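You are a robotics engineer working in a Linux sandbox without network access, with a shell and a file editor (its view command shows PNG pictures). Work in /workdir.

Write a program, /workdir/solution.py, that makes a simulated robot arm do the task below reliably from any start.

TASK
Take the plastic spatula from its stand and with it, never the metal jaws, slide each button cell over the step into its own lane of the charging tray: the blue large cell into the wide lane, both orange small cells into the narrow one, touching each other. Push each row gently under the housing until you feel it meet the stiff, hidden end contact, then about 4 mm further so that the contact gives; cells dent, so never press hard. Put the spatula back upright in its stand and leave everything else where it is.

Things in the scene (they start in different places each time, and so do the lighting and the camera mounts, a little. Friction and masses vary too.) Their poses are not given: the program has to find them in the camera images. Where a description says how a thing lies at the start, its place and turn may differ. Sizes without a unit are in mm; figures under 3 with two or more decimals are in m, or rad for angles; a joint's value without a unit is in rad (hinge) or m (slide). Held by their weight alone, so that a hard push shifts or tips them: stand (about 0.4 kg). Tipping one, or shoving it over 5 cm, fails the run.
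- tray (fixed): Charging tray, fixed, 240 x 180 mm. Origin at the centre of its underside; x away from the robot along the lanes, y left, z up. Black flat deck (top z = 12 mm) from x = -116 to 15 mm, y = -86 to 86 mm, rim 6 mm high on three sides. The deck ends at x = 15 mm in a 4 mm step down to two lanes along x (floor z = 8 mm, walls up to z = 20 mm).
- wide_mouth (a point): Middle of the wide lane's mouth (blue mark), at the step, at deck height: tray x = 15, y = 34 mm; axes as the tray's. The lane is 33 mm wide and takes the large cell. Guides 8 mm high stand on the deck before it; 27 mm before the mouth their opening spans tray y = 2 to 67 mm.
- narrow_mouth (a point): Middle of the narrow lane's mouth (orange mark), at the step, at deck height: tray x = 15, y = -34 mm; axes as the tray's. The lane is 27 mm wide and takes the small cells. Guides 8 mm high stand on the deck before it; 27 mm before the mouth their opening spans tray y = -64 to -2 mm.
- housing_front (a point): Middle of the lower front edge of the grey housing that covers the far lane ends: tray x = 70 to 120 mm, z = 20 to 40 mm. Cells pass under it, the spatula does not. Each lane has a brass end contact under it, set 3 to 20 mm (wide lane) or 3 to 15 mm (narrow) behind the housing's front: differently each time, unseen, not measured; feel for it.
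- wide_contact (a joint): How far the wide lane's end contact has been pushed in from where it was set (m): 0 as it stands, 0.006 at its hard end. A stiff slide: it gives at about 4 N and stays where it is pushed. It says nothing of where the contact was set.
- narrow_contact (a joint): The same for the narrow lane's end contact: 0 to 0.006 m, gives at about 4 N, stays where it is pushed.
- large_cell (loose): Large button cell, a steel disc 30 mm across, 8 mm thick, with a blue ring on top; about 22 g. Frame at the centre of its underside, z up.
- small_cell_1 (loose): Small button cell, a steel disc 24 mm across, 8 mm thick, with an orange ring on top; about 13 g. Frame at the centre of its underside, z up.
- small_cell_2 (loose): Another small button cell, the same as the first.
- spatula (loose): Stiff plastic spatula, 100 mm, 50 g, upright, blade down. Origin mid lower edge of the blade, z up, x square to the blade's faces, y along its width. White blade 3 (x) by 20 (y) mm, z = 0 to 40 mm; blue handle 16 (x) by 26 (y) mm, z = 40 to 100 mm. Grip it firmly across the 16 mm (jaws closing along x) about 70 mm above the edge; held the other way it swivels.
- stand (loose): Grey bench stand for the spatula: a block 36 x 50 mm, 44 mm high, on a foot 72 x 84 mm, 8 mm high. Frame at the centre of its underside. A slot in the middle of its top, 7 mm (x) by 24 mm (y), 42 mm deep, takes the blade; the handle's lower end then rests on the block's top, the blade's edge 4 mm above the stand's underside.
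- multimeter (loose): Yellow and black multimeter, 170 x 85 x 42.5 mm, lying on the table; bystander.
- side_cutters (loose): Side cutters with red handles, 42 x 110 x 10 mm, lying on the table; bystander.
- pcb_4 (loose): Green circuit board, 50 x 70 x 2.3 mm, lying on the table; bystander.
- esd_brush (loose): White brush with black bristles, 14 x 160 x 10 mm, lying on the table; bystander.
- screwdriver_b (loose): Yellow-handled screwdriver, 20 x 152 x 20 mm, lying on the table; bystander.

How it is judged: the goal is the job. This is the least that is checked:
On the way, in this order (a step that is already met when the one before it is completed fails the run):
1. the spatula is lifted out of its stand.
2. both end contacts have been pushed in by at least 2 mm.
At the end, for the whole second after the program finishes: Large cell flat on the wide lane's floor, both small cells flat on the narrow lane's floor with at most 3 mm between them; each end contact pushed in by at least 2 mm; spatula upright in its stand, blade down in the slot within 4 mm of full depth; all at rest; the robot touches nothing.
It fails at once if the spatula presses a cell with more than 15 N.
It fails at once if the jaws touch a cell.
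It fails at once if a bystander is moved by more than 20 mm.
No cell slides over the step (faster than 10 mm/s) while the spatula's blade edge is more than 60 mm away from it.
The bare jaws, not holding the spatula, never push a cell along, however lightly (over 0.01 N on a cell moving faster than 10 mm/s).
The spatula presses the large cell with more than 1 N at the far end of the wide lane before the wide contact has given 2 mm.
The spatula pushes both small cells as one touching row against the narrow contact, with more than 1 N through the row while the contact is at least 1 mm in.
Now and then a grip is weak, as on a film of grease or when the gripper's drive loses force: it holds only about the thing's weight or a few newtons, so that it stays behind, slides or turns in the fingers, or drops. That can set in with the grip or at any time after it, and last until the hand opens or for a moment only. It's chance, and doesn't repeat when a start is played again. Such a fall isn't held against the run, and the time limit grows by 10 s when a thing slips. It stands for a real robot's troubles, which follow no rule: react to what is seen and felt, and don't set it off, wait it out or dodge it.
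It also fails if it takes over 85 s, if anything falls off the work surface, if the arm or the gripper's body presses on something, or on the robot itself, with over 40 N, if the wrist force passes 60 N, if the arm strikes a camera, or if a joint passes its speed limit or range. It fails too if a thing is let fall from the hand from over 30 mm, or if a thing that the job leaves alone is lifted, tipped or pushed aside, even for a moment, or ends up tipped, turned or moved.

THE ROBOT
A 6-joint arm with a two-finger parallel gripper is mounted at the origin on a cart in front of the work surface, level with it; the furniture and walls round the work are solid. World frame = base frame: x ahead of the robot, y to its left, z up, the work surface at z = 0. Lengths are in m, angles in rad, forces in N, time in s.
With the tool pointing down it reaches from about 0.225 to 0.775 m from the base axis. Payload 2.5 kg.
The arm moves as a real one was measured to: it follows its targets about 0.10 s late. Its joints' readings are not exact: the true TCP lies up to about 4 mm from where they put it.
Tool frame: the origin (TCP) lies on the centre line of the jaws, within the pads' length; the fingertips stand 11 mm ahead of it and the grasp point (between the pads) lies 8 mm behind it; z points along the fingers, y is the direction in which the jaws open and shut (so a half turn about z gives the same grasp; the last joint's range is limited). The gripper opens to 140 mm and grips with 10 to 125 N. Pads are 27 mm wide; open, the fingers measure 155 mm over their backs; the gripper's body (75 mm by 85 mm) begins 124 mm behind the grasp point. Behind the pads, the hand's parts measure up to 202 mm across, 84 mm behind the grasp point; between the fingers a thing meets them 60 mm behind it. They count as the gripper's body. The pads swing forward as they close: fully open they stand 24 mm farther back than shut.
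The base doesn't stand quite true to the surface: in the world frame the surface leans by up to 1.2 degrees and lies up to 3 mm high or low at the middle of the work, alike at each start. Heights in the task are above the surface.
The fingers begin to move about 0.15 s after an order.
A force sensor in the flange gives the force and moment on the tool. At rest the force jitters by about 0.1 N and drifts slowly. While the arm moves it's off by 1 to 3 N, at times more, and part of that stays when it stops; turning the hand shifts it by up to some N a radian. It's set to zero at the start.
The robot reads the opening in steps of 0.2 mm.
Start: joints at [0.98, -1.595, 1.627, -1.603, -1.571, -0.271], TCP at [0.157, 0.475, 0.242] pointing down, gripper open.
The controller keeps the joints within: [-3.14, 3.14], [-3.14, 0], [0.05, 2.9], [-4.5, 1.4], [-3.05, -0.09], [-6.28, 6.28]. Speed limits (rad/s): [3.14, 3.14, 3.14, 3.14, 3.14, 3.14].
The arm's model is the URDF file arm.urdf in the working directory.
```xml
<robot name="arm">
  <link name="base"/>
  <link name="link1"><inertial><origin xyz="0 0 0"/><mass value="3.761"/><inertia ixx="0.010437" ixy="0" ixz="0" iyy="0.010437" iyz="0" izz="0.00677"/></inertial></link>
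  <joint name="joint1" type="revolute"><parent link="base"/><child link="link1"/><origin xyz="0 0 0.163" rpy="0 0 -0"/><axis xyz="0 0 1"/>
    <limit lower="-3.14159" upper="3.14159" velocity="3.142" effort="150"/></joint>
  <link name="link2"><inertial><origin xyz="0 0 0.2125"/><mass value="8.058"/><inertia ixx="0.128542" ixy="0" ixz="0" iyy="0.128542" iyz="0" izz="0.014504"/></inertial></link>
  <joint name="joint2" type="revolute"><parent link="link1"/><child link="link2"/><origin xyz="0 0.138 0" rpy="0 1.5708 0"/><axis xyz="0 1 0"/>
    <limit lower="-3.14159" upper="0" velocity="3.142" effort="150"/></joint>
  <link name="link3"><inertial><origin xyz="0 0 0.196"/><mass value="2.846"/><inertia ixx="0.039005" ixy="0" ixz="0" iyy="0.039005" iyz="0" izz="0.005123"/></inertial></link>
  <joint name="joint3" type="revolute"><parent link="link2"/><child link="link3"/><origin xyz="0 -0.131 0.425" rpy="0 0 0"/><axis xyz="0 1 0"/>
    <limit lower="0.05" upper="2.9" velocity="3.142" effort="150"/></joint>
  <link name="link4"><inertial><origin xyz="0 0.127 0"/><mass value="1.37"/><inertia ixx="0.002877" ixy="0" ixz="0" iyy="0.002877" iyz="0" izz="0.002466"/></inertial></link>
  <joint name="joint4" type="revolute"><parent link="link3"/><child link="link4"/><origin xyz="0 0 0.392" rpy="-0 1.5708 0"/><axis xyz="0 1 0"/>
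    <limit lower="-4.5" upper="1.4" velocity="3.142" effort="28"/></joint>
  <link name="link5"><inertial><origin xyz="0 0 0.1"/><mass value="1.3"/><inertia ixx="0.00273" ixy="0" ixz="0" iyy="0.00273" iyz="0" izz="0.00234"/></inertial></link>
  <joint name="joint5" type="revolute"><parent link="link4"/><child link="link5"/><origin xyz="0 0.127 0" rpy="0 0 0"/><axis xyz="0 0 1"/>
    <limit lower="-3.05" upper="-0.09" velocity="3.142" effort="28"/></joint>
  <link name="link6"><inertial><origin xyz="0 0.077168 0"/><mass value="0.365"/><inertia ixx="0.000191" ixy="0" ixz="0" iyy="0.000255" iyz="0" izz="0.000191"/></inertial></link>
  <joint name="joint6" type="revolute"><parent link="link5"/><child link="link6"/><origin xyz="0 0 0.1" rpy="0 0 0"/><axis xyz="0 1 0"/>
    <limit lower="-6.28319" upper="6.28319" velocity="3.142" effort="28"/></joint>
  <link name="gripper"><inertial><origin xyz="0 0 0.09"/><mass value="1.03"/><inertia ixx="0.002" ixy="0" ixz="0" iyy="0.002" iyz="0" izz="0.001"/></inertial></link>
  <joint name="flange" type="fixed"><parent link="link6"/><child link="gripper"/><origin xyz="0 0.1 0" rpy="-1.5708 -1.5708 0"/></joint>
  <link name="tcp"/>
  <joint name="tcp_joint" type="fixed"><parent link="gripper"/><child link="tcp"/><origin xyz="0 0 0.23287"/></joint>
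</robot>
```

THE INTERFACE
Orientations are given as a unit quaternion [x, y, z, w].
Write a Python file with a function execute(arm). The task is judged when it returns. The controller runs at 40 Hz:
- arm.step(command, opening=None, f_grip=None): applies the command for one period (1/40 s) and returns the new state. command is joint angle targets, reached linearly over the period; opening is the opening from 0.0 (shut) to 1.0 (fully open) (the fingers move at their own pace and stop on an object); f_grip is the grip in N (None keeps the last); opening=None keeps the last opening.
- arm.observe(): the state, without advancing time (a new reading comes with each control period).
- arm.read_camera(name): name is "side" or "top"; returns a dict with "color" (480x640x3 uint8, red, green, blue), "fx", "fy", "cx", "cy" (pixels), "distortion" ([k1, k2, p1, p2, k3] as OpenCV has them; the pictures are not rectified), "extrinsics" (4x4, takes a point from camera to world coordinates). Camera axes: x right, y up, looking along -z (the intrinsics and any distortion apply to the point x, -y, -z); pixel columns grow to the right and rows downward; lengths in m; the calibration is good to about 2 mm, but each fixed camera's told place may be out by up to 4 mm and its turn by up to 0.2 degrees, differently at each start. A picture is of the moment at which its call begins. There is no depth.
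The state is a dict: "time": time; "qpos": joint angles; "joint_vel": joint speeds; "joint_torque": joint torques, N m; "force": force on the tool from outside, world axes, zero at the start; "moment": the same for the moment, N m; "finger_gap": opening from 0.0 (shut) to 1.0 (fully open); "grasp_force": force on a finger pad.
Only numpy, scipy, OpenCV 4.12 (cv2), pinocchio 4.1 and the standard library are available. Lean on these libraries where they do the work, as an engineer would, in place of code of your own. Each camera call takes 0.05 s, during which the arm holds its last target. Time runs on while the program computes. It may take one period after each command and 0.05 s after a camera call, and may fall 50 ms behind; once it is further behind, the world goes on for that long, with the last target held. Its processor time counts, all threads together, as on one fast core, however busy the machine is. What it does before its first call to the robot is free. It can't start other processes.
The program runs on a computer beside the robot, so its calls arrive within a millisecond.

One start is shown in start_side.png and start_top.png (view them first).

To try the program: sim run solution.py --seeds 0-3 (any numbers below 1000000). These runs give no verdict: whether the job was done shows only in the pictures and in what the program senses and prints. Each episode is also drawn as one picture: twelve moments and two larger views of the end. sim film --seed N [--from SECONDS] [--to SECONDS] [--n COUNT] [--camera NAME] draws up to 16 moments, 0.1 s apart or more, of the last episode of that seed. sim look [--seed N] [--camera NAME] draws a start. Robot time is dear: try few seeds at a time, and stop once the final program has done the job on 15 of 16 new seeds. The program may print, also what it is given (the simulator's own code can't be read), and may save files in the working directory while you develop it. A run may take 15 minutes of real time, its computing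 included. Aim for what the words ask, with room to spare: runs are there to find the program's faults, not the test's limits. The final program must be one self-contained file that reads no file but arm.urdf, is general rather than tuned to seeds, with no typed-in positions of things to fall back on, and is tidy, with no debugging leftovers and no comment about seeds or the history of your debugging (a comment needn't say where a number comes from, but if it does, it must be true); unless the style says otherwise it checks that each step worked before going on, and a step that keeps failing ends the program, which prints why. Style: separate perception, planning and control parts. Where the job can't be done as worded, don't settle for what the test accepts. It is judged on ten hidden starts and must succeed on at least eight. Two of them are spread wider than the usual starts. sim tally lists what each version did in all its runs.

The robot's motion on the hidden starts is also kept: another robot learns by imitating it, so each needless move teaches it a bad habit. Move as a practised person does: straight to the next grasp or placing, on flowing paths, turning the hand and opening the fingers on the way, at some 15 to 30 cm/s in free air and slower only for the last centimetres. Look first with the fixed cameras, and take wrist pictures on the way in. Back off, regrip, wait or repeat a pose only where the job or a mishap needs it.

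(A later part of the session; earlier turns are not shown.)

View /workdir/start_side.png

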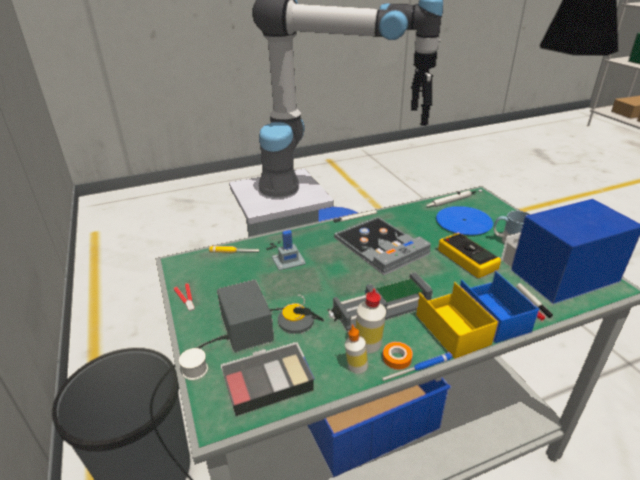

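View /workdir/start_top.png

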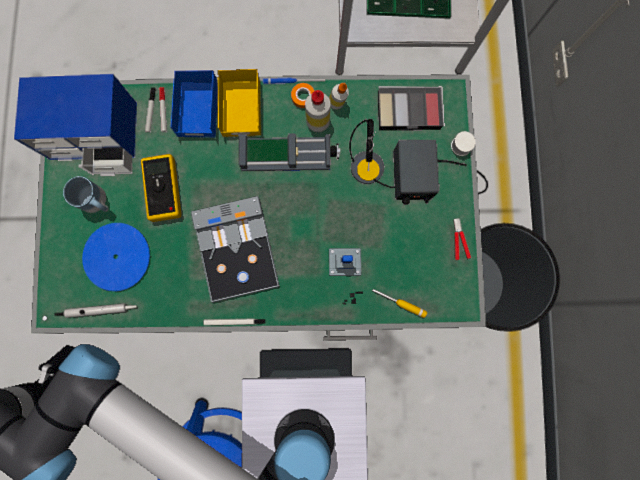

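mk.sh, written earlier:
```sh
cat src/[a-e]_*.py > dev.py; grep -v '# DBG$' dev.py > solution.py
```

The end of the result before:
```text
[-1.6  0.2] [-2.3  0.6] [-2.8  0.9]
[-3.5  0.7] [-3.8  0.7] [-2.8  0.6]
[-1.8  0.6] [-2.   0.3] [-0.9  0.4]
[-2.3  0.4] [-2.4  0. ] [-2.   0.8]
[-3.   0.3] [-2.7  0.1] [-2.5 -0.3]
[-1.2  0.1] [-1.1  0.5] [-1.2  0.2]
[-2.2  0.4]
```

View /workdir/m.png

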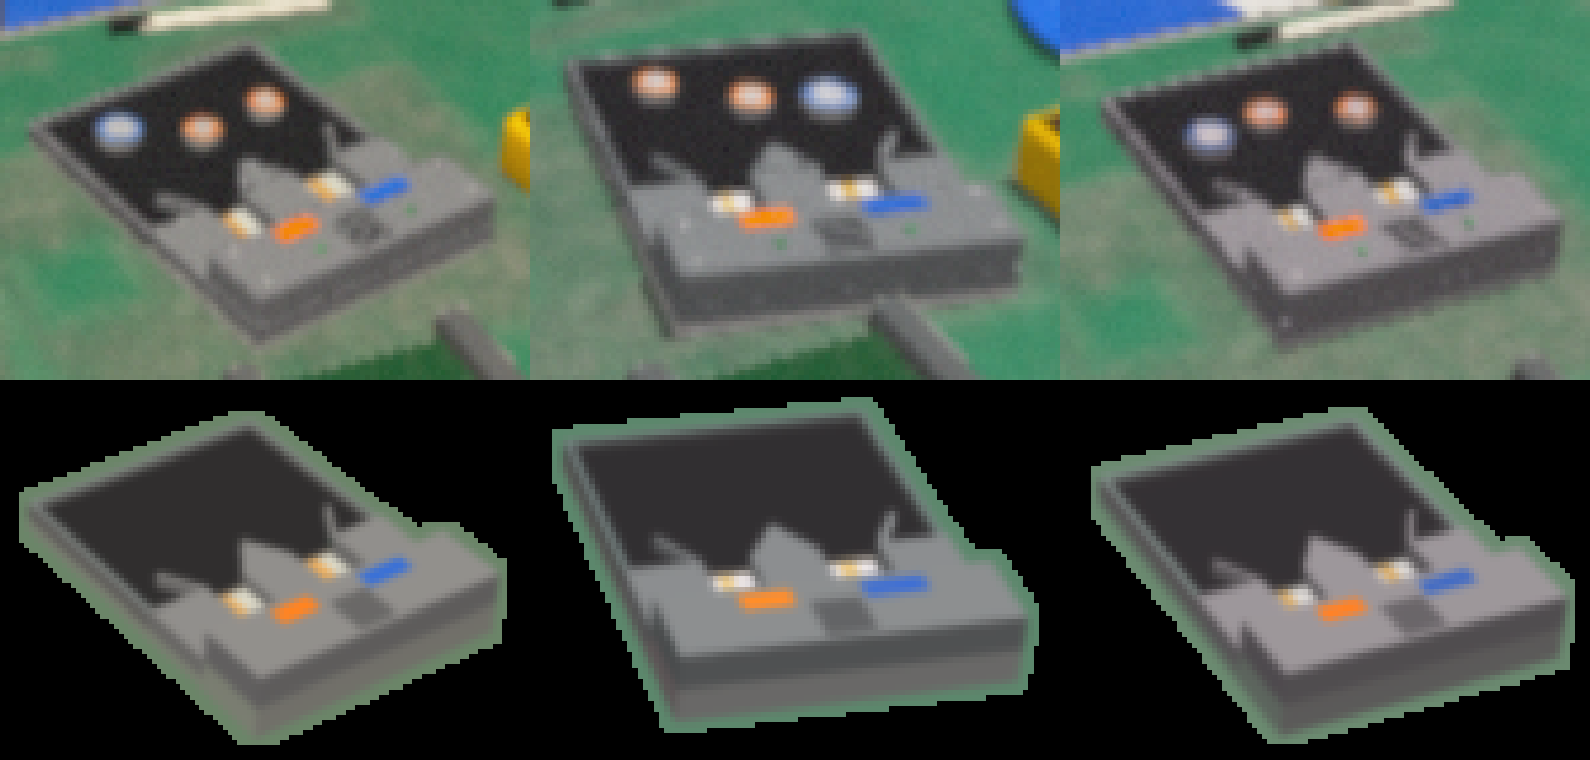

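```bash
cd /workdir; python - <<'E'
s=open('src/e_job.py').read()
old=s[s.index("        side_tray, side_stand = fit_tray"):s.index("        self.top_backdrop, self")]
s=s.replace(old,'''        self.cells = find_cells(top, on_bench(tray))  # those that still need a push
        if len(self.cells) != sum(lane.count for lane in LANES):
            raise Failure(f"only {len(self.cells)} cells are to be seen on the deck")
        side_tray, side_stand = align_on_cells(side, fit_tray(side, tray), self.cells), fit_stand(side, stand)
        self.top_view = {"tray": on_bench(tray), "stand": on_bench(stand)}
        self.side_view = {"tray": on_bench(side_tray), "stand": on_bench(side_stand)}
        self.belief = Belief(fuse(side, tray, side_tray), fuse(side, stand, side_stand))
''')
s=s.replace('''        self.holding = True
        self.check_held()''','''        self.holding = True
        L = np.array(robot.log[-14:]); F = (np.c_[-L[:, 17], L[:, 16]] / .395) @ heading(L[0, 10]); self.say("close", [(round(g * 1e3), round(float(f), 1)) for g, f in zip(L[:, 19], F - F[0]) if abs(f) > .2])  # DBG
        self.check_held()''')
open('src/e_job.py','w').write(s)
s=open('src/b_see.py').read()
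s=s.replace('''def paint_out''','''def align_on_cells(side, tray, cells):
    """The tray's (x, y, yaw) in the side camera, moved so that the cells lie where they are known to."""
    T = on_bench(tray)
    shifts = [fit_parts(side, [CELLS[cell.lane]], lambda v: [T @ pose((*v, DECK))], cell.xy,
                        (2 * MM, 1.3 * MM))[0] - cell.xy for cell in cells]
    return tray + np.r_[T[:2, :2] @ np.median(shifts, axis=0).clip(-4 * MM, 4 * MM), 0]


def paint_out''')
open('src/b_see.py','w').write(s)
E
sh mk.sh; sim run dev.py --seeds 4-7 | cut -c1-210
```

```text
seed 4: ran (24.23 s, 0.31 s of it while the program computed)
  peaks (forces smoothed over 0.04 s; joint_speed as a share of its limit): {'wrist_N': 8.59, 'joint_speed': 0.37}
  printed:
    0.00 tray [537.3 173.8 -10.7] [ 2.  -3.6  0.2] stand [ 495.6 -132.9    7.6] [ 5.8 -5.6 -0.9] [('wide', array([-64.8,  48. ])), ('narrow', array([-51.7,  -3.5])), ('narrow', array([-79.7, -46. ]))] [73, 71, 
    4.26 close [(15, -0.3), (15, -0.3)]
    4.81    search [658.9 658.9] None
    4.81 sight stand off [ 2.1  0.1 -0.1] surprise [-0.2  1.6] [1.5 1.8] err 7.5 state [ 0.6  0.7  0.   1.2  1.5  1.4 -0. ]
    6.66    search [698.9 698.9] None
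    6.66 sight tray off [ 0.7 -0.   0.2] surprise [1.  3.5] [2.9 2. ] err 10.6 state [ 2.5 -1.8 -0.1  1.4  1.2  1.2 -1.2]
    7.48 deck [-86.1  52.3  13.3]
    10.93 contact wide 50.9 [54.9 34.1  9.2] lateral 0.0 [ 0.  -0.   0.  -0.   1.   2.   2.8  3.7  4.2  4.3  4.3  4.2  4.2  4.2  4.3  4.3  4.2  4.2  4.2  4.2  4.1  4.1  4.1  4.1]
    11.28    search [433.8 433.8] None
    12.06    search [696.9 696.9] None
    12.06 sight tray off [-0.1  0.4 -0.1] surprise [-0.3 -1.1] [1.2 1.3] err 7.8 state [ 2.9 -2.2  0.   1.5  1.   1.   0. ]
    14.66    search [599.1 599.1] None
    15.43    search [483.8 483.8] None
    15.43 sight tray off [ 0.3 -0.3  0.1] surprise [-0.2  1.8] [1.1 1.2] err 16.0 state [ 3.7 -2.5  0.   1.5  1.1  1.1  0. ]
    18.36 contact narrow 27.0 [ 31.  -33.9   9.1] lateral 0.2 [-0.   0.   0.   0.5  1.3  2.1  2.8  3.6  4.2  4.1  4.3  4.2  4.2  4.2  4.2  4.1  4.2  4.2  4.2  4.2  4.1  4.1  4.1  4.1]
    18.71    search [667.9 667.9] None
    20.13    search [660.5 660.5] None
    20.13 sight stand off [2.1 0.4 0. ] surprise [0.5 0.7] [1.2 1.2] err 7.0 state [ 3.8 -2.3  0.1  1.7  1.   1.3 -0.1]
    20.13 recount [('wide', array([72., 32.])), ('narrow', array([ 46., -34.])), ('narrow', array([ 69., -36.]))] [52, 72, 69]
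    21.96 seat 0.0 0.0 0.13040322719783115
    data/r537_173.pkl
seed 5: ran (24.66 s, 0.23 s of it while the program computed)
  peaks (forces smoothed over 0.04 s; joint_speed as a share of its limit): {'wrist_N': 9.53, 'joint_speed': 0.66}
  printed:
    0.00 tray [539.4 157.3  -5.4] [-2.8 -0.1  0.2] stand [ 463.9 -204.    17. ] [ 0.  -3.   0.3] [('wide', array([-65.6,  -5.4])), ('narrow', array([-48.5, -47.1])), ('narrow', array([-43.3,  47.3]))] [75, 67, 
    4.36 close [(15, -0.6), (15, -0.7), (15, -0.5), (15, -0.5)]
    4.91    search [620.3 620.3] None
    4.91 sight stand off [ 1.5 -0.   0.2] surprise [0.7 1.6] [1.7 1.7] err 12.2 state [-0.1  0.4  0.  -0.2  0.8  1.1 -0. ]
    6.66    search [463.5 463.5] None
    6.66 sight tray off [2.8 1.8 1.1] surprise [2.  1.5] [2.7 2. ] err 24.6 state [-0.1 -1.1 -0.  -0.4  1.6  2.1 -0.5]
    7.58 deck [-83.9 -15.2  12.4]
    10.51 contact wide 43.0 [47.1 34.   9.2] lateral 0.1 [-0.1 -0.1 -0.1 -0.1  1.4  2.3  3.2  4.1  4.2  4.3  4.3  4.2  4.4  4.3  4.3  4.3  4.3  4.3  4.3  4.3  4.3  4.2  4.3  4.3]
    10.86    search [425.1 425.1] None
    11.66    search [597.9 597.9] None
    11.66 sight tray off [2.4 1.5 1.2] surprise [-0.6 -0.6] [1.2 1.3] err 19.3 state [-0.  -0.9 -0.  -0.4  1.6  2.  -0.2]
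    14.01    search [445.8 445.8] None
    15.06    search [384.5 384.5] None
    15.06 sight tray off [1.1 0.8 0.7] surprise [1.  1.7] [1.1 1.4] err 17.2 state [ 0.4 -2.  -0.  -0.2  0.9  1.3 -0.2]
    18.56 contact narrow 28.2 [ 32.2 -34.    9.2] lateral -0.3 [-0.   0.   0.   0.   0.6  1.5  2.4  3.1  4.   4.3  4.4  4.4  4.4  4.4  4.4  4.4  4.4  4.4  4.3  4.3  4.3  4.3  4.3  4.3]
    18.91    search [613.6 613.6] None
    20.58    search [642.7 642.7] None
    20.58 sight stand off [2.6 0.6 0.4] surprise [0.9 1.5] [1.2 1.2] err 11.7 state [ 0.4 -1.9  0.1 -0.1  0.7  1.5 -0.3]
    20.58 recount [('wide', array([63., 35.])), ('narrow', array([ 46., -36.])), ('narrow', array([ 69., -34.]))] [52, 76, 72]
    22.38 seat 0.0 0.0 0.42043299686737867
    data/r539_157.pkl
seed 6: ran (31.09 s, 0.32 s of it while the program computed)
  peaks (forces smoothed over 0.04 s; joint_speed as a share of its limit): {'wrist_N': 14.07, 'joint_speed': 0.54}
  printed:
    0.00 tray [512.2 199.5  -3. ] [ 5.5  4.3 -0.3] stand [471.6 -91.8 -14.3] [ 6.2  4.5 -0.1] [('wide', array([-76. , -42.9])), ('narrow', array([-56.5,  -1.8])), ('narrow', array([-78.1,  54.7]))] [54, 59, 58]
    4.09 close [(16, -0.2)]
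    4.64    search [691.7 691.7] None
    4.64 sight stand off [-2.3  0.3 -0.6] surprise [-0.2 -1.2] [1.1 1.9] err 10.6 state [-0.9 -0.5  0.  -1.8 -1.1 -1.6  0. ]
    6.24    search [699.9 699.9] None
    6.24 sight tray off [-0.2  0.8 -1.1] surprise [ 4.2 -1.2] [2.8 2. ] err 14.6 state [-3.4 -2.3  0.  -1.9 -0.1 -0.5  0.4]
    7.24 deck [-71.4   8.   11.6]
    9.52    search [473.8 473.8] None
    10.52    search [688.4 688.4] None
    10.52 sight tray off [-3.1  0.3  1.2] surprise [-0.3  1. ] [1.2 1.3] err 22.2 state [-3.5 -3.  -0.  -2.1 -0.8 -1.3  0. ]
    14.32 contact narrow 31.1 [ 35.2 -34.    9.1] lateral 0.0 [0.  0.  0.  0.3 1.3 2.2 3.  3.9 4.2 4.2 4.2 4.2 4.2 4.2 4.2 4.2 4.2 4.2 4.2 4.1 4.1 4.1 4.1 4.1]
    14.67    search [602.6 602.6] None
    15.57    search [362. 362.] None
    15.57 sight tray off [-3.5  3.5 -0. ] surprise [ 0.8 -4.2] [1.3 1.3] err 23.9 state [-4.3 -3.6  0.  -2.4 -1.5 -3.3  3. ]
    At 18.0 s the blade met something on its way.
    18.17    search [594.8 594.8] None
    18.47    search [639.7 639.7] None
    20.07    search [689.7 689.7] None
    20.07 sight stand off [-2.5  1.6 -0.4] surprise [1.3 1.2] [1.9 1.8] err 11.5 state [-4.7 -3.5  0.1 -2.  -2.  -2.5  2.6]
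    20.07 recount [('wide', array([36., 34.])), ('narrow', array([ 49., -36.])), ('narrow', array([ 71., -35.]))] [51, 58, 44]
    21.77    search [643.2 643.2] None
    21.77 sight tray off [-0.8  2.3 -0.2] surprise [-0.4  2.1] [1.2 1.3] err 13.7 state [-4.2 -3.5  0.  -2.3 -1.8 -2.5  1.9]
    24.84 contact wide 59.3 [63.3 34.   9.1] lateral -0.1 [-0.1 -0.1 -0.1 -0.   0.7  1.8  2.7  3.6  4.1  4.2  4.1  4.2  4.2  4.2  4.2  4.2  4.2  4.2  4.2  4.1  4.1  4.1  4.1  4.1]
    25.19    search [248.8 248.8] None
    26.84    search [693.6 693.6] None
    26.84 sight stand off [-2.1  0.6 -1. ] surprise [0.1 0.8] [1.1 1.3] err 11.2 state [-4.3 -3.5  0.  -2.1 -1.9 -2.5  1.7]
    26.84 recount [('narrow', array([ 49., -36.])), ('narrow', array([ 71., -35.]))] [12, 58, 45]
    28.82 seat 0.0 0.0 -1.7895252669894168
    data/r512_199.pkl
seed 7: ran (33.42 s, 0.27 s of it while the program computed)
  peaks (forces smoothed over 0.04 s; joint_speed as a share of its limit): {'wrist_N': 10.13, 'joint_speed': 0.31}
  printed:
    0.00 tray [491.7  93.2  -6.7] [-3.  -0.7 -0.2] stand [ 433.7 -317.5  -20.9] [-3.  -0.5  0.4] [('wide', array([-46.4,  43.2])), ('narrow', array([-62.4, -50.6])), ('narrow', array([-79.9,   3.9]))] [64, 71, 
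    4.72 close [(20, -0.8), (19, 0.4), (16, -0.4), (15, -0.4), (15, -0.9), (15, -0.7), (15, -0.7)]
    At 4.9 s the grip went weak.
    5.12    search [ 447.1 -149.1] [-0.   0.   0.3]
    5.12    slipped [ 1.  20.8 18.1]
    10.74 seat 0.0 0.0 None
    12.47 close [(15, -0.4), (15, -0.5), (15, -0.2), (15, -0.2)]
    13.02    search [675.2 675.2] None
    13.02 sight stand off [-2.8 -0.5 -0.3] surprise [-1.6  0.8] [1.3 1.8] err 25.5 state [-0.6 -0.6  0.  -1.1 -1.2 -2.  -0. ]
    15.17    search [629.2 629.2] None
    15.17 sight tray off [-0.7  1.6  1.3] surprise [3.8 0.6] [2.8 2. ] err 14.4 state [-1.6 -3.  -0.  -0.9 -0.4 -1.  -0.2]
    16.14 deck [-66.9  47.7  11.8]
    18.97 contact wide 46.4 [50.4 34.   9.1] lateral 0.0 [-0.  -0.  -0.  -0.1  0.4  1.6  2.5  3.4  4.2  4.2  4.2  4.2  4.2  4.2  4.2  4.2  4.2  4.2  4.2  4.1  4.1  4.1  4.1  4.1]
    19.32    search [487.3 487.3] None
    20.17    search [645.3 645.3] None
    20.17 sight tray off [ 1.6 -0.2 -0.1] surprise [-0.1 -0. ] [1.2 1.3] err 14.0 state [-1.6 -2.2 -0.  -0.7  0.2 -0.3 -0.3]
    22.67    search [538.1 538.1] None
    23.49    search [659.9 659.9] None
    23.49 sight tray off [ 1.4 -1.3 -1.6] surprise [0. 0.] [1.1 1.2] err 16.4 state [-1.5 -2.  -0.  -0.6  0.5  0.  -0.3]
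    27.17 contact narrow 33.5 [ 37.6 -34.    9.1] lateral -0.2 [0.  0.  0.  0.1 1.2 2.1 2.8 3.6 4.3 4.3 4.3 4.3 4.3 4.2 4.3 4.3 4.3 4.3 4.3 4.2 4.2 4.2 4.2 4.2]
    27.52    search [595. 595.] None
    29.34    search [592.8 592.8] None
    29.34 sight stand off [-2.4 -1.   0.3] surprise [-0.4  1.6] [1.2 1.3] err 25.4 state [-1.6 -2.4  0.1  0.1  0.1 -0.4 -0.5]
    29.34 recount [('wide', array([66., 32.])), ('narrow', array([ 53., -35.])), ('narrow', array([ 74., -33.]))] [54, 68, 20]
    31.14 seat 0.0 0.0 0.4953755329481224
    data/r491_093.pkl
seed 4 drawn, picture: /workdir/pics/film_18_4.png
seed 5 drawn, picture: /workdir/pics/film_18_5.png
seed 6 drawn, picture: /workdir/pics/film_18_6.png
seed 7 drawn, picture: /workdir/pics/film_18_7.png
4 run
```

```bash
cd /workdir; python show.py r491_093 4.3 14; mv m.png m1.png; mv z.png z1.png; python show.py r512_199 14 20
```

View /workdir/m.png

View /workdir/z.png

View /workdir/m1.png

View /workdir/z1.png

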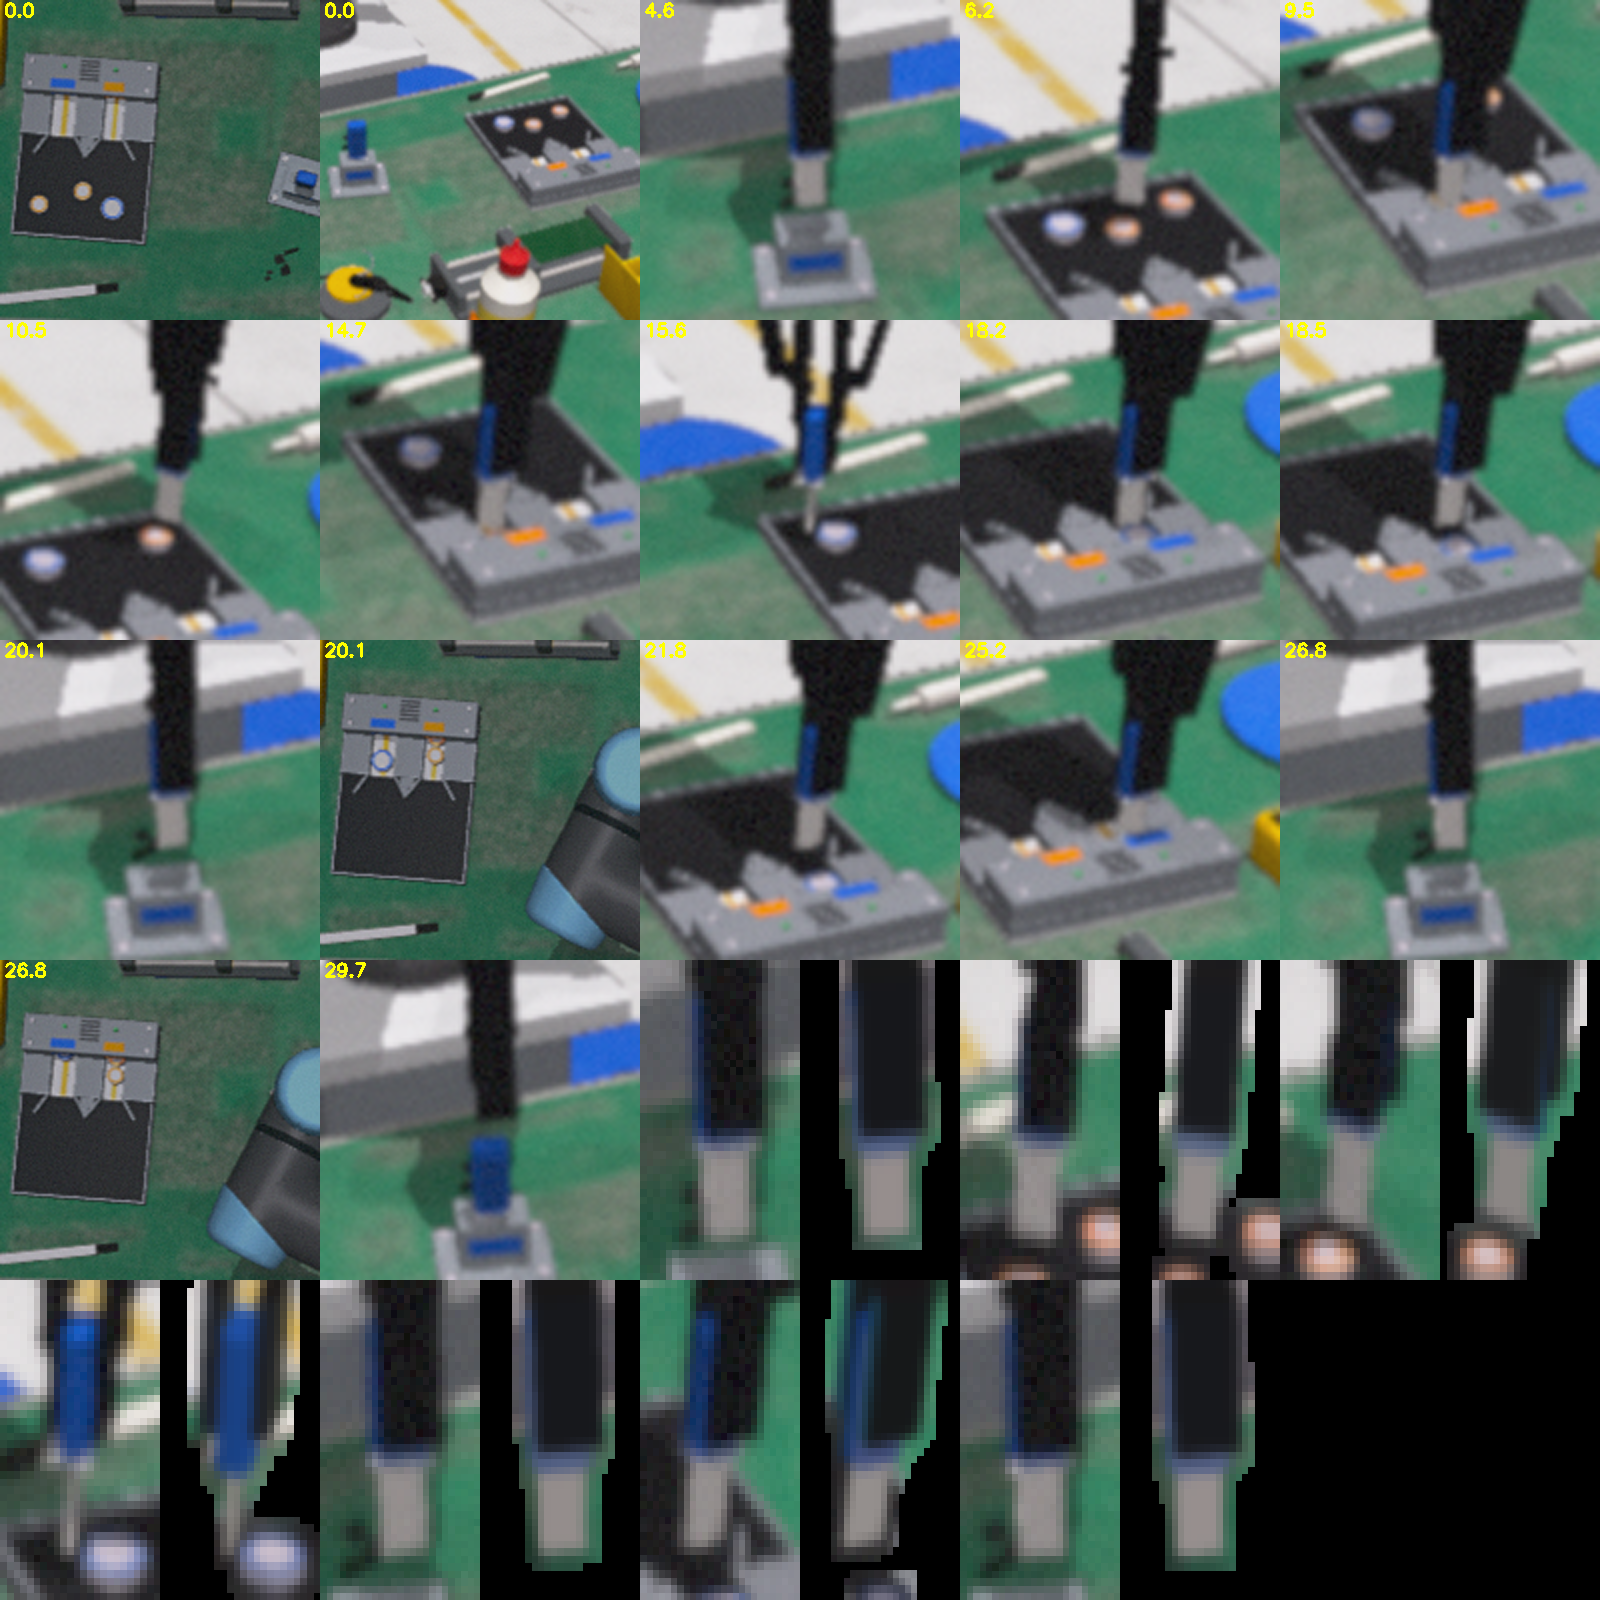

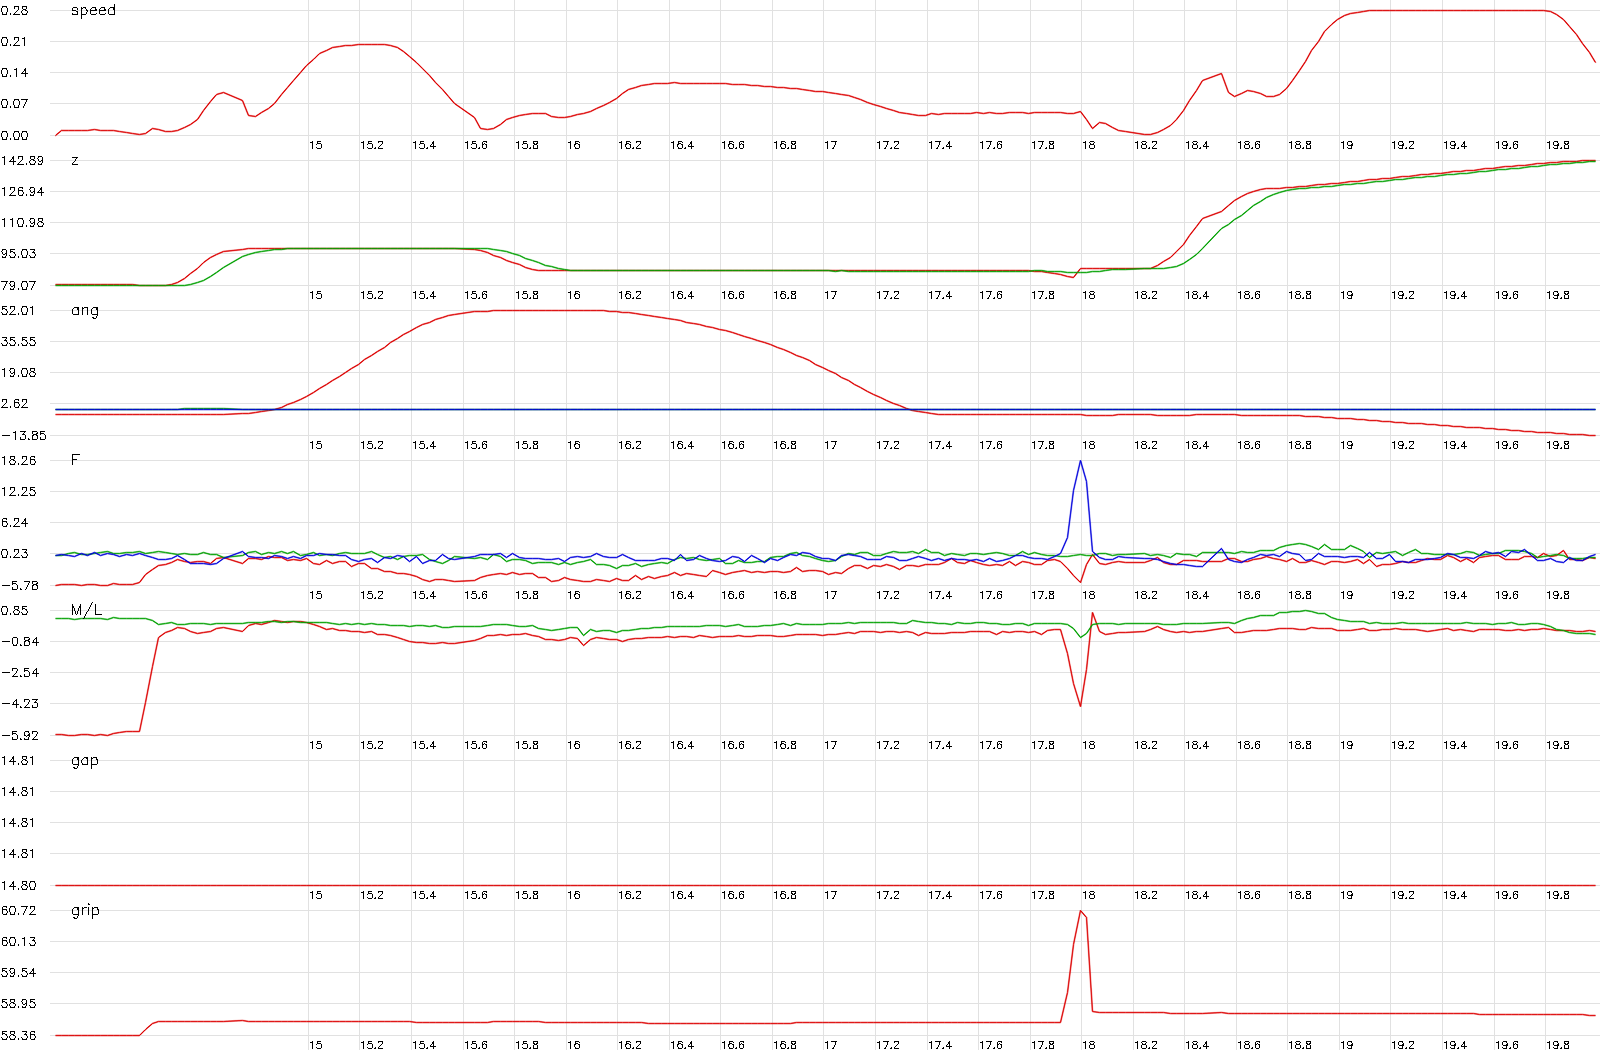

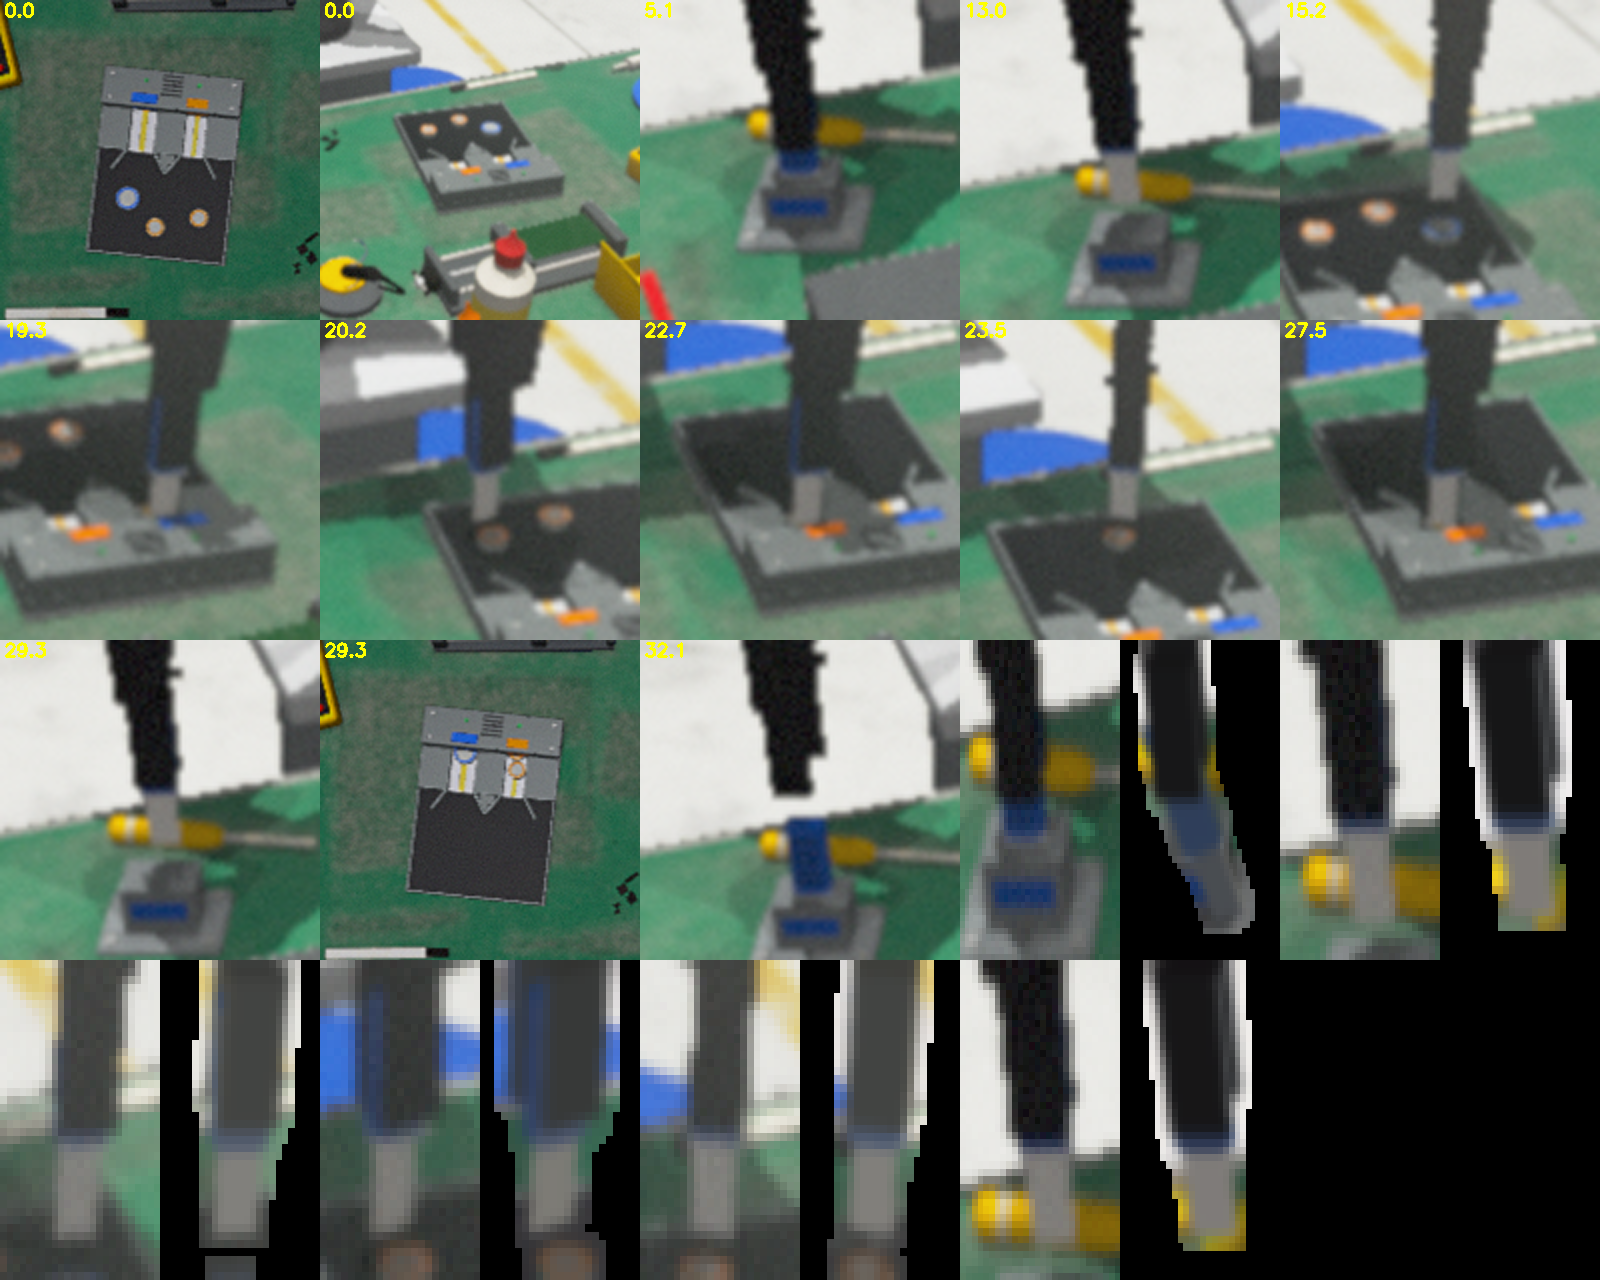

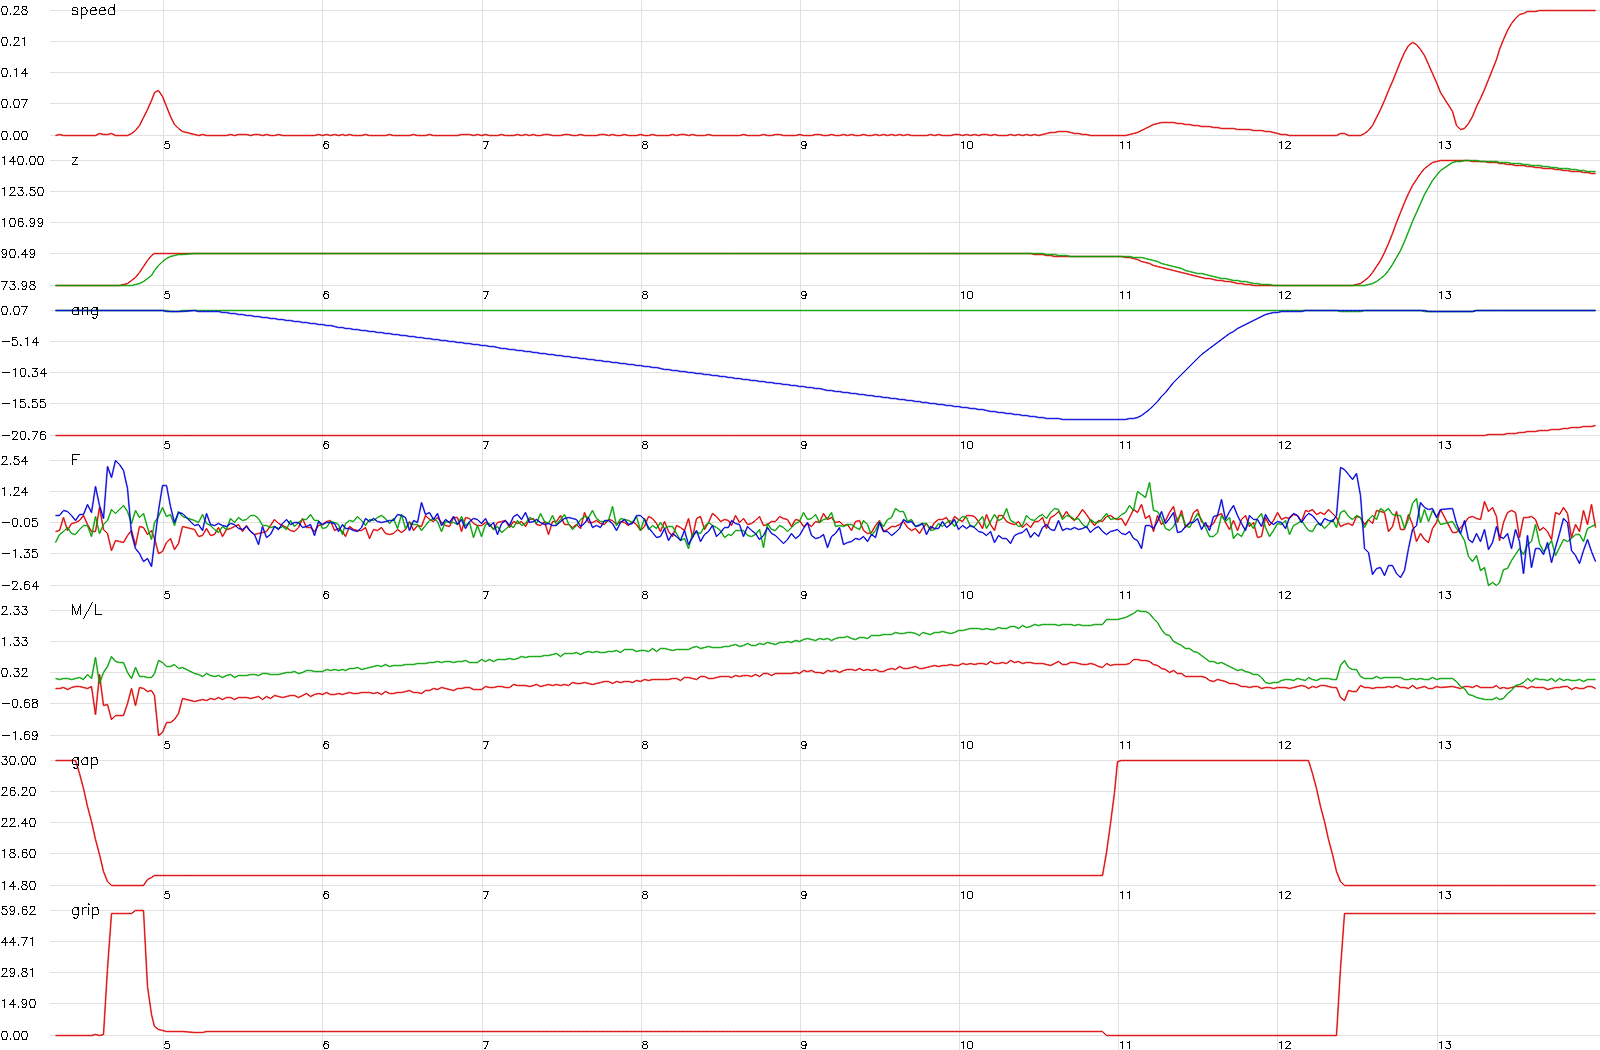

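```bash
cd /workdir; python - <<'E'
def sub(f,*pairs):
    s=open(f).read()
    for a,b in pairs:
        if isinstance(a,tuple):
            i=s.index(a[0]); j=s.index(a[1],i); s=s[:i]+b+s[j:]
        else:
            assert a in s,a; s=s.replace(a,b)
    open(f,'w').write(s)
import inspect; 
open('sub.py','w').write('''def sub(f,*pairs):
    s=open(f).read()
    for a,b in pairs:
        if isinstance(a,tuple):
            i=s.index(a[0]); j=s.index(a[1],i); s=s[:i]+b+s[j:]
        else:
            assert a in s,a; s=s.replace(a,b)
    open(f,'w').write(s)
''')
sub('src/b_see.py',
('def search_grip(side, backdrop, hand, offset):','def search_grip(side, backdrop, hand, offset, stand):'),
(('    fingers = side.project(apply(hand','    slide, swivel ='),'''    for hiding in (apply(hand, corners_of(FINGERS[0] + FINGERS[1]) * (1.2, 1.2, 1.1)), apply(stand, corners_of(STAND))):
        outline = cv2.convexHull(np.round(side.project(hiding) - corner).astype(np.int32))
        for layer in evidence:
            cv2.fillConvexPoly(layer, outline, 0)

'''),
("    area = (votes * shown).sum(1) * 8 / 3  # in square mm\n","    area = (votes * shown).sum(1) * 8 / 3 - 150 * np.abs(swivel[:, 0] - offset[2])  # in square mm\n"),
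("        self.swivel = 0.0\n        self.spread = np.diag","        self.swivel = 0.0\n        self.height_felt = False\n        self.spread = np.diag"),
("sideways ** 2, slide ** 2\n","sideways ** 2, slide ** 2\n        self.height_felt = False\n"),
("            self.doubt_grip(2 * MM, 0)\n","            self.doubt_grip(2 * MM, 0)\n        self.height_felt = True\n"))
sub('src/c_plan.py',
(("        face = np.concatenate([face[:, :1]","        yaw = np.concatenate"),'''        start, across = face[:, :1], BLADE_HALF[1] * heading(yaw[:, :1] + np.pi / 2)
        back = start - (standoff + 2 * BLADE_HALF[0]) * forward[:, :1]
        room = np.minimum(to_wall(back - across), to_wall(back + across))[..., None]
        standoff = np.minimum(standoff, (standoff + room) / 2)  # as much room behind the blade as before it
        face = np.concatenate([start - standoff * forward[:, :1], face], 1)
'''),
("+ self.crowding(to_wall(self.blade)","+ self.crowding(standoff[:, 0, 0], 3 * MM, 6 * MM)\n                     + self.crowding(to_wall(self.blade)"),
("for standoff in (6 * MM, 3 * MM)","for standoff in (8 * MM, 4 * MM)"),
("np.array([6, 12]) * MM","np.array([6, 20]) * MM"),
("(6 * MM, 20 * MM), (0.05, 0.12)","(8 * MM, 20 * MM), (0.05, 0.12)"))
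sub('src/e_job.py',
("view, self.belief.offset)\n        self.say","view, self.belief.offset, self.side_view[\"stand\"])\n        self.say"),
(("        doubt = np.sqrt(","        self.say(\"sight\""),'''        # Seen nearly edge-on, the blade shows poorly how high it is.
        facing = abs(axes[0] @ hand[:3, 1])
        noise = np.array([0.6, np.interp(facing, (0.2, 0.6), (5, 1))]) * MM * max(1, error / 16)
        doubt = np.sqrt(np.diag(slope @ belief.spread @ slope.T) + noise ** 2 + (0.7 * MM) ** 2)
        if np.any(np.abs(surprise) > 3 * doubt):
            belief.doubt_grip(3 * MM, 3 * MM)
        belief.update(slope, surprise, noise)
        belief.update(np.eye(7)[5], offset[0] - belief.offset[0], [2 * MM / max(facing, 0.1)])
'''),
("        self.height_known = False\n        self.grasp = None","        self.grasp = None"),
("        self.scene.sight()\n        self.height_known = False\n","        self.scene.sight()\n        self.belief.doubt_grip(0.5 * MM, 1.2 * MM)\n"),
("        self.height_known = True\n",""),
("        if not self.height_known:\n            self.belief.doubt_grip(0.5 * MM, 1.2 * MM)\n",""),
("if not self.height_known:","if not self.belief.height_felt:"),
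("        self.height_known = False\n",""),
("nearest - 3 * MM\n","nearest - 4 * MM\n"),
("HOUSING_X - 2 * lane.radius - 2 * MM","HOUSING_X - 2 * lane.radius - 3 * MM"),
("force[2] > limit + 4","force[2] > limit + 2"),
("        robot.wait(1.0, lambda: robot.gap < width + 2 * MM and robot.firm)\n        robot.wait(0.05)\n",
 "        robot.wait(0.8, lambda: robot.gap < width + 1 * MM or robot.firm)\n        robot.wait(0.15, lambda: robot.firm)\n        robot.wait(0.05)\n"),
(("    def work(self):","    def replan"),'''    def work(self):
        """Carry on from wherever the job has got to."""
        if self.pushes is None and not self.holding:
            self.replan()
        if self.pushes and not self.holding:
            self.take_spatula()
        while self.holding:
            while self.pushes:
                self.push(self.pushes[0])
            self.hop_to(self.hand_for(self.slot() @ pose((0, 0, CARRY_HEIGHT - SEATED))))
            self.scene.sight()
            self.replan()
            if not self.pushes:
                self.seat_spatula(in_hand(self.belief.offset), self.slot())
                self.let_go()
        self.robot.move([raised(self.robot.target, max(0.155 - self.robot.target[2], 0))], [], FREE_SPEED)
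        self.robot.wait(0.1)
        self.check_standing()

    def check_standing(self):
        if not stands_in(self.robot.picture("side"), self.scene.side_view["stand"]):
            raise Mishap("the spatula did not stay in its stand")

'''),
(("        if not stands_in(robot.picture(\"side\"), scene.side_view[\"stand\"]):\n            raise","\n\nK3"),"        self.check_standing()\n"),
(("    def regrip(self):","    def fetch_spatula"),'''    def put_back(self):
        """Let a poorly held spatula down into its stand, where it can be taken afresh."""
        robot, slot = self.robot, self.slot()
        if robot.target[2] - self.belief.offset[1] - GRIP_HEIGHT < STAND_TOP - 8 * MM:  # in the slot already
            robot.touch_down([raised(robot.target, SEATED + GRIP_HEIGHT - robot.target[2])], 0.035, rebound=0)
        else:
            robot.move([self.hand_for(pose((0, 0, 55 * MM)) @ slot)], [], 0.1)
            self.seat_spatula(in_hand(self.belief.offset), slot, doubt=5 * MM)
        self.let_go()

    def regrip(self):
        """Stand the spatula on what lies below it, loosen the jaws, and take it afresh."""
        robot = self.robot
        x, y, z, yaw = to_vector(self.spatula_at(to_pose(robot.target)))[:4]
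        ground = self.ground_under(pose((x, y, z), yaw))
        standing = self.hand_for(pose((x, y, ground), yaw))
        if abs(self.belief.swivel) > 0.06:
            robot.move([raised(standing, max(z - ground, 4 * MM))], [], 0.15)
        touch = robot.touch_down([raised(standing, -3 * MM)], creeping_below(standing[2] + 5 * MM), rebound=0.3 * MM)
        self.say("regrip", ground / MM, z / MM, None if touch is None else self.spatula_at(touch)[2, 3] / MM)  # DBG
        self.let_go(24 * MM)
        robot.move([np.array([x, y, ground + GRIP_HEIGHT, yaw, 0, 0])], [], 0.15)
        self.belief.reset_grip(np.zeros(3))
        self.close_jaws()

'''),
("            self.regrip()\n","            over_stand = np.linalg.norm(self.slot()[:2, 3] - robot.target[:2]) < 30 * MM\n            self.put_back() if over_stand else self.regrip()\n"),
("                return self.replan()\n","                return\n"),
("            self.stand_up(*fallen)\n        self.replan()\n","            self.pushes = None\n            self.stand_up(*fallen)\n"),
)
E
sh mk.sh; python t4.py
cat > fault.sh <<'E'
# usage: fault.sh seed t0 duration gap_mm mask
cat dev.py - > exp.py <<X
_execute=execute
class Faulty:
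    def __init__(s,arm): s.arm=arm; s.t=0; s.over=False; s.observe=arm.observe; s.read_camera=arm.read_camera
    def step(s,q,opening,grip):
        on=$2<=s.t<$2+$3 and not s.over
        if on and opening>19/140: s.over=True; on=False
        st=dict(s.arm.step(q,$4/140 if on else opening,grip)); s.t=st['time']
        if $5 and $2<=s.t<$2+$3+.3 and not s.over: st['grasp_force']=58.
        if on and $4>20 and s.t>$2+.4: s.over=True
        return st
def execute(arm): _execute(Faulty(arm))
X
sim run exp.py --seeds $1 | grep -v 'search.*None' | cut -c1-190
E
sh fault.sh 4 5.6 99 30 1; sh fault.sh 5 5.6 99 16.1 0
```

```text
0 1 [0.03260982 0.0377283  0.0894227 ]
seed 4: ran (10.66 s, 0.31 s of it while the program computed)
  peaks (forces smoothed over 0.04 s; joint_speed as a share of its limit): {'wrist_N': 2.56, 'joint_speed': 0.39}
  printed:
    0.00 tray [537.3 173.8 -10.7] [ 2.  -3.6  0.2] stand [ 495.6 -132.9    7.6] [ 5.8 -5.6 -0.9] [('wide', array([-64.8,  48. ])), ('narrow', array([-51.7,  -3.5])), ('narrow', array([-79.7,
    4.20 close [(15, -0.3), (15, -0.3)]
    4.75 sight stand off [1.9 0.3 0. ] surprise [-0.2  1.5] [1.5 1.9] err 7.5 state [ 0.6  0.6  0.   1.1  1.3  1.3 -0. ]
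    At 6.0 s the grip went weak.
    9.15 stand moved [-0.2  0.   0. ] False
    fallen [469.3 160.2  27.4 102.1   2.9] 0.02 False [27.4 56. ] 11.0 -11.0
    Stopped: the fallen spatula lies where the jaws cannot take it.
    data/r537_173.pkl
seed 4 drawn, picture: /workdir/pics/film_19_4.png
1 run
seed 5: stopped at 6.17 s: the force at the wrist passed 60 N (6.17 s, 0.21 s of it while the program computed)
  peaks (forces smoothed over 0.04 s; joint_speed as a share of its limit): {'wrist_N': 62.21, 'joint_speed': 0.34}
  printed:
    0.00 tray [539.4 157.3  -5.4] [-2.8 -0.1  0.2] stand [ 463.9 -204.    17. ] [ 0.  -3.   0.3] [('wide', array([-65.6,  -5.4])), ('narrow', array([-48.5, -47.1])), ('narrow', array([-43.3,
    4.33 close [(15, -0.6), (15, -0.7), (15, -0.5), (15, -0.4)]
    4.88 sight stand off [1.4 0.1 0.1] surprise [0.7 1.7] [1.7 1.8] err 12.3 state [-0.   0.4  0.  -0.1  0.7  1.  -0.1]
    At 5.8 s the grip went weak.
    data/r539_157.pkl
seed 5 drawn, picture: /workdir/pics/film_20_5.png
1 run
```

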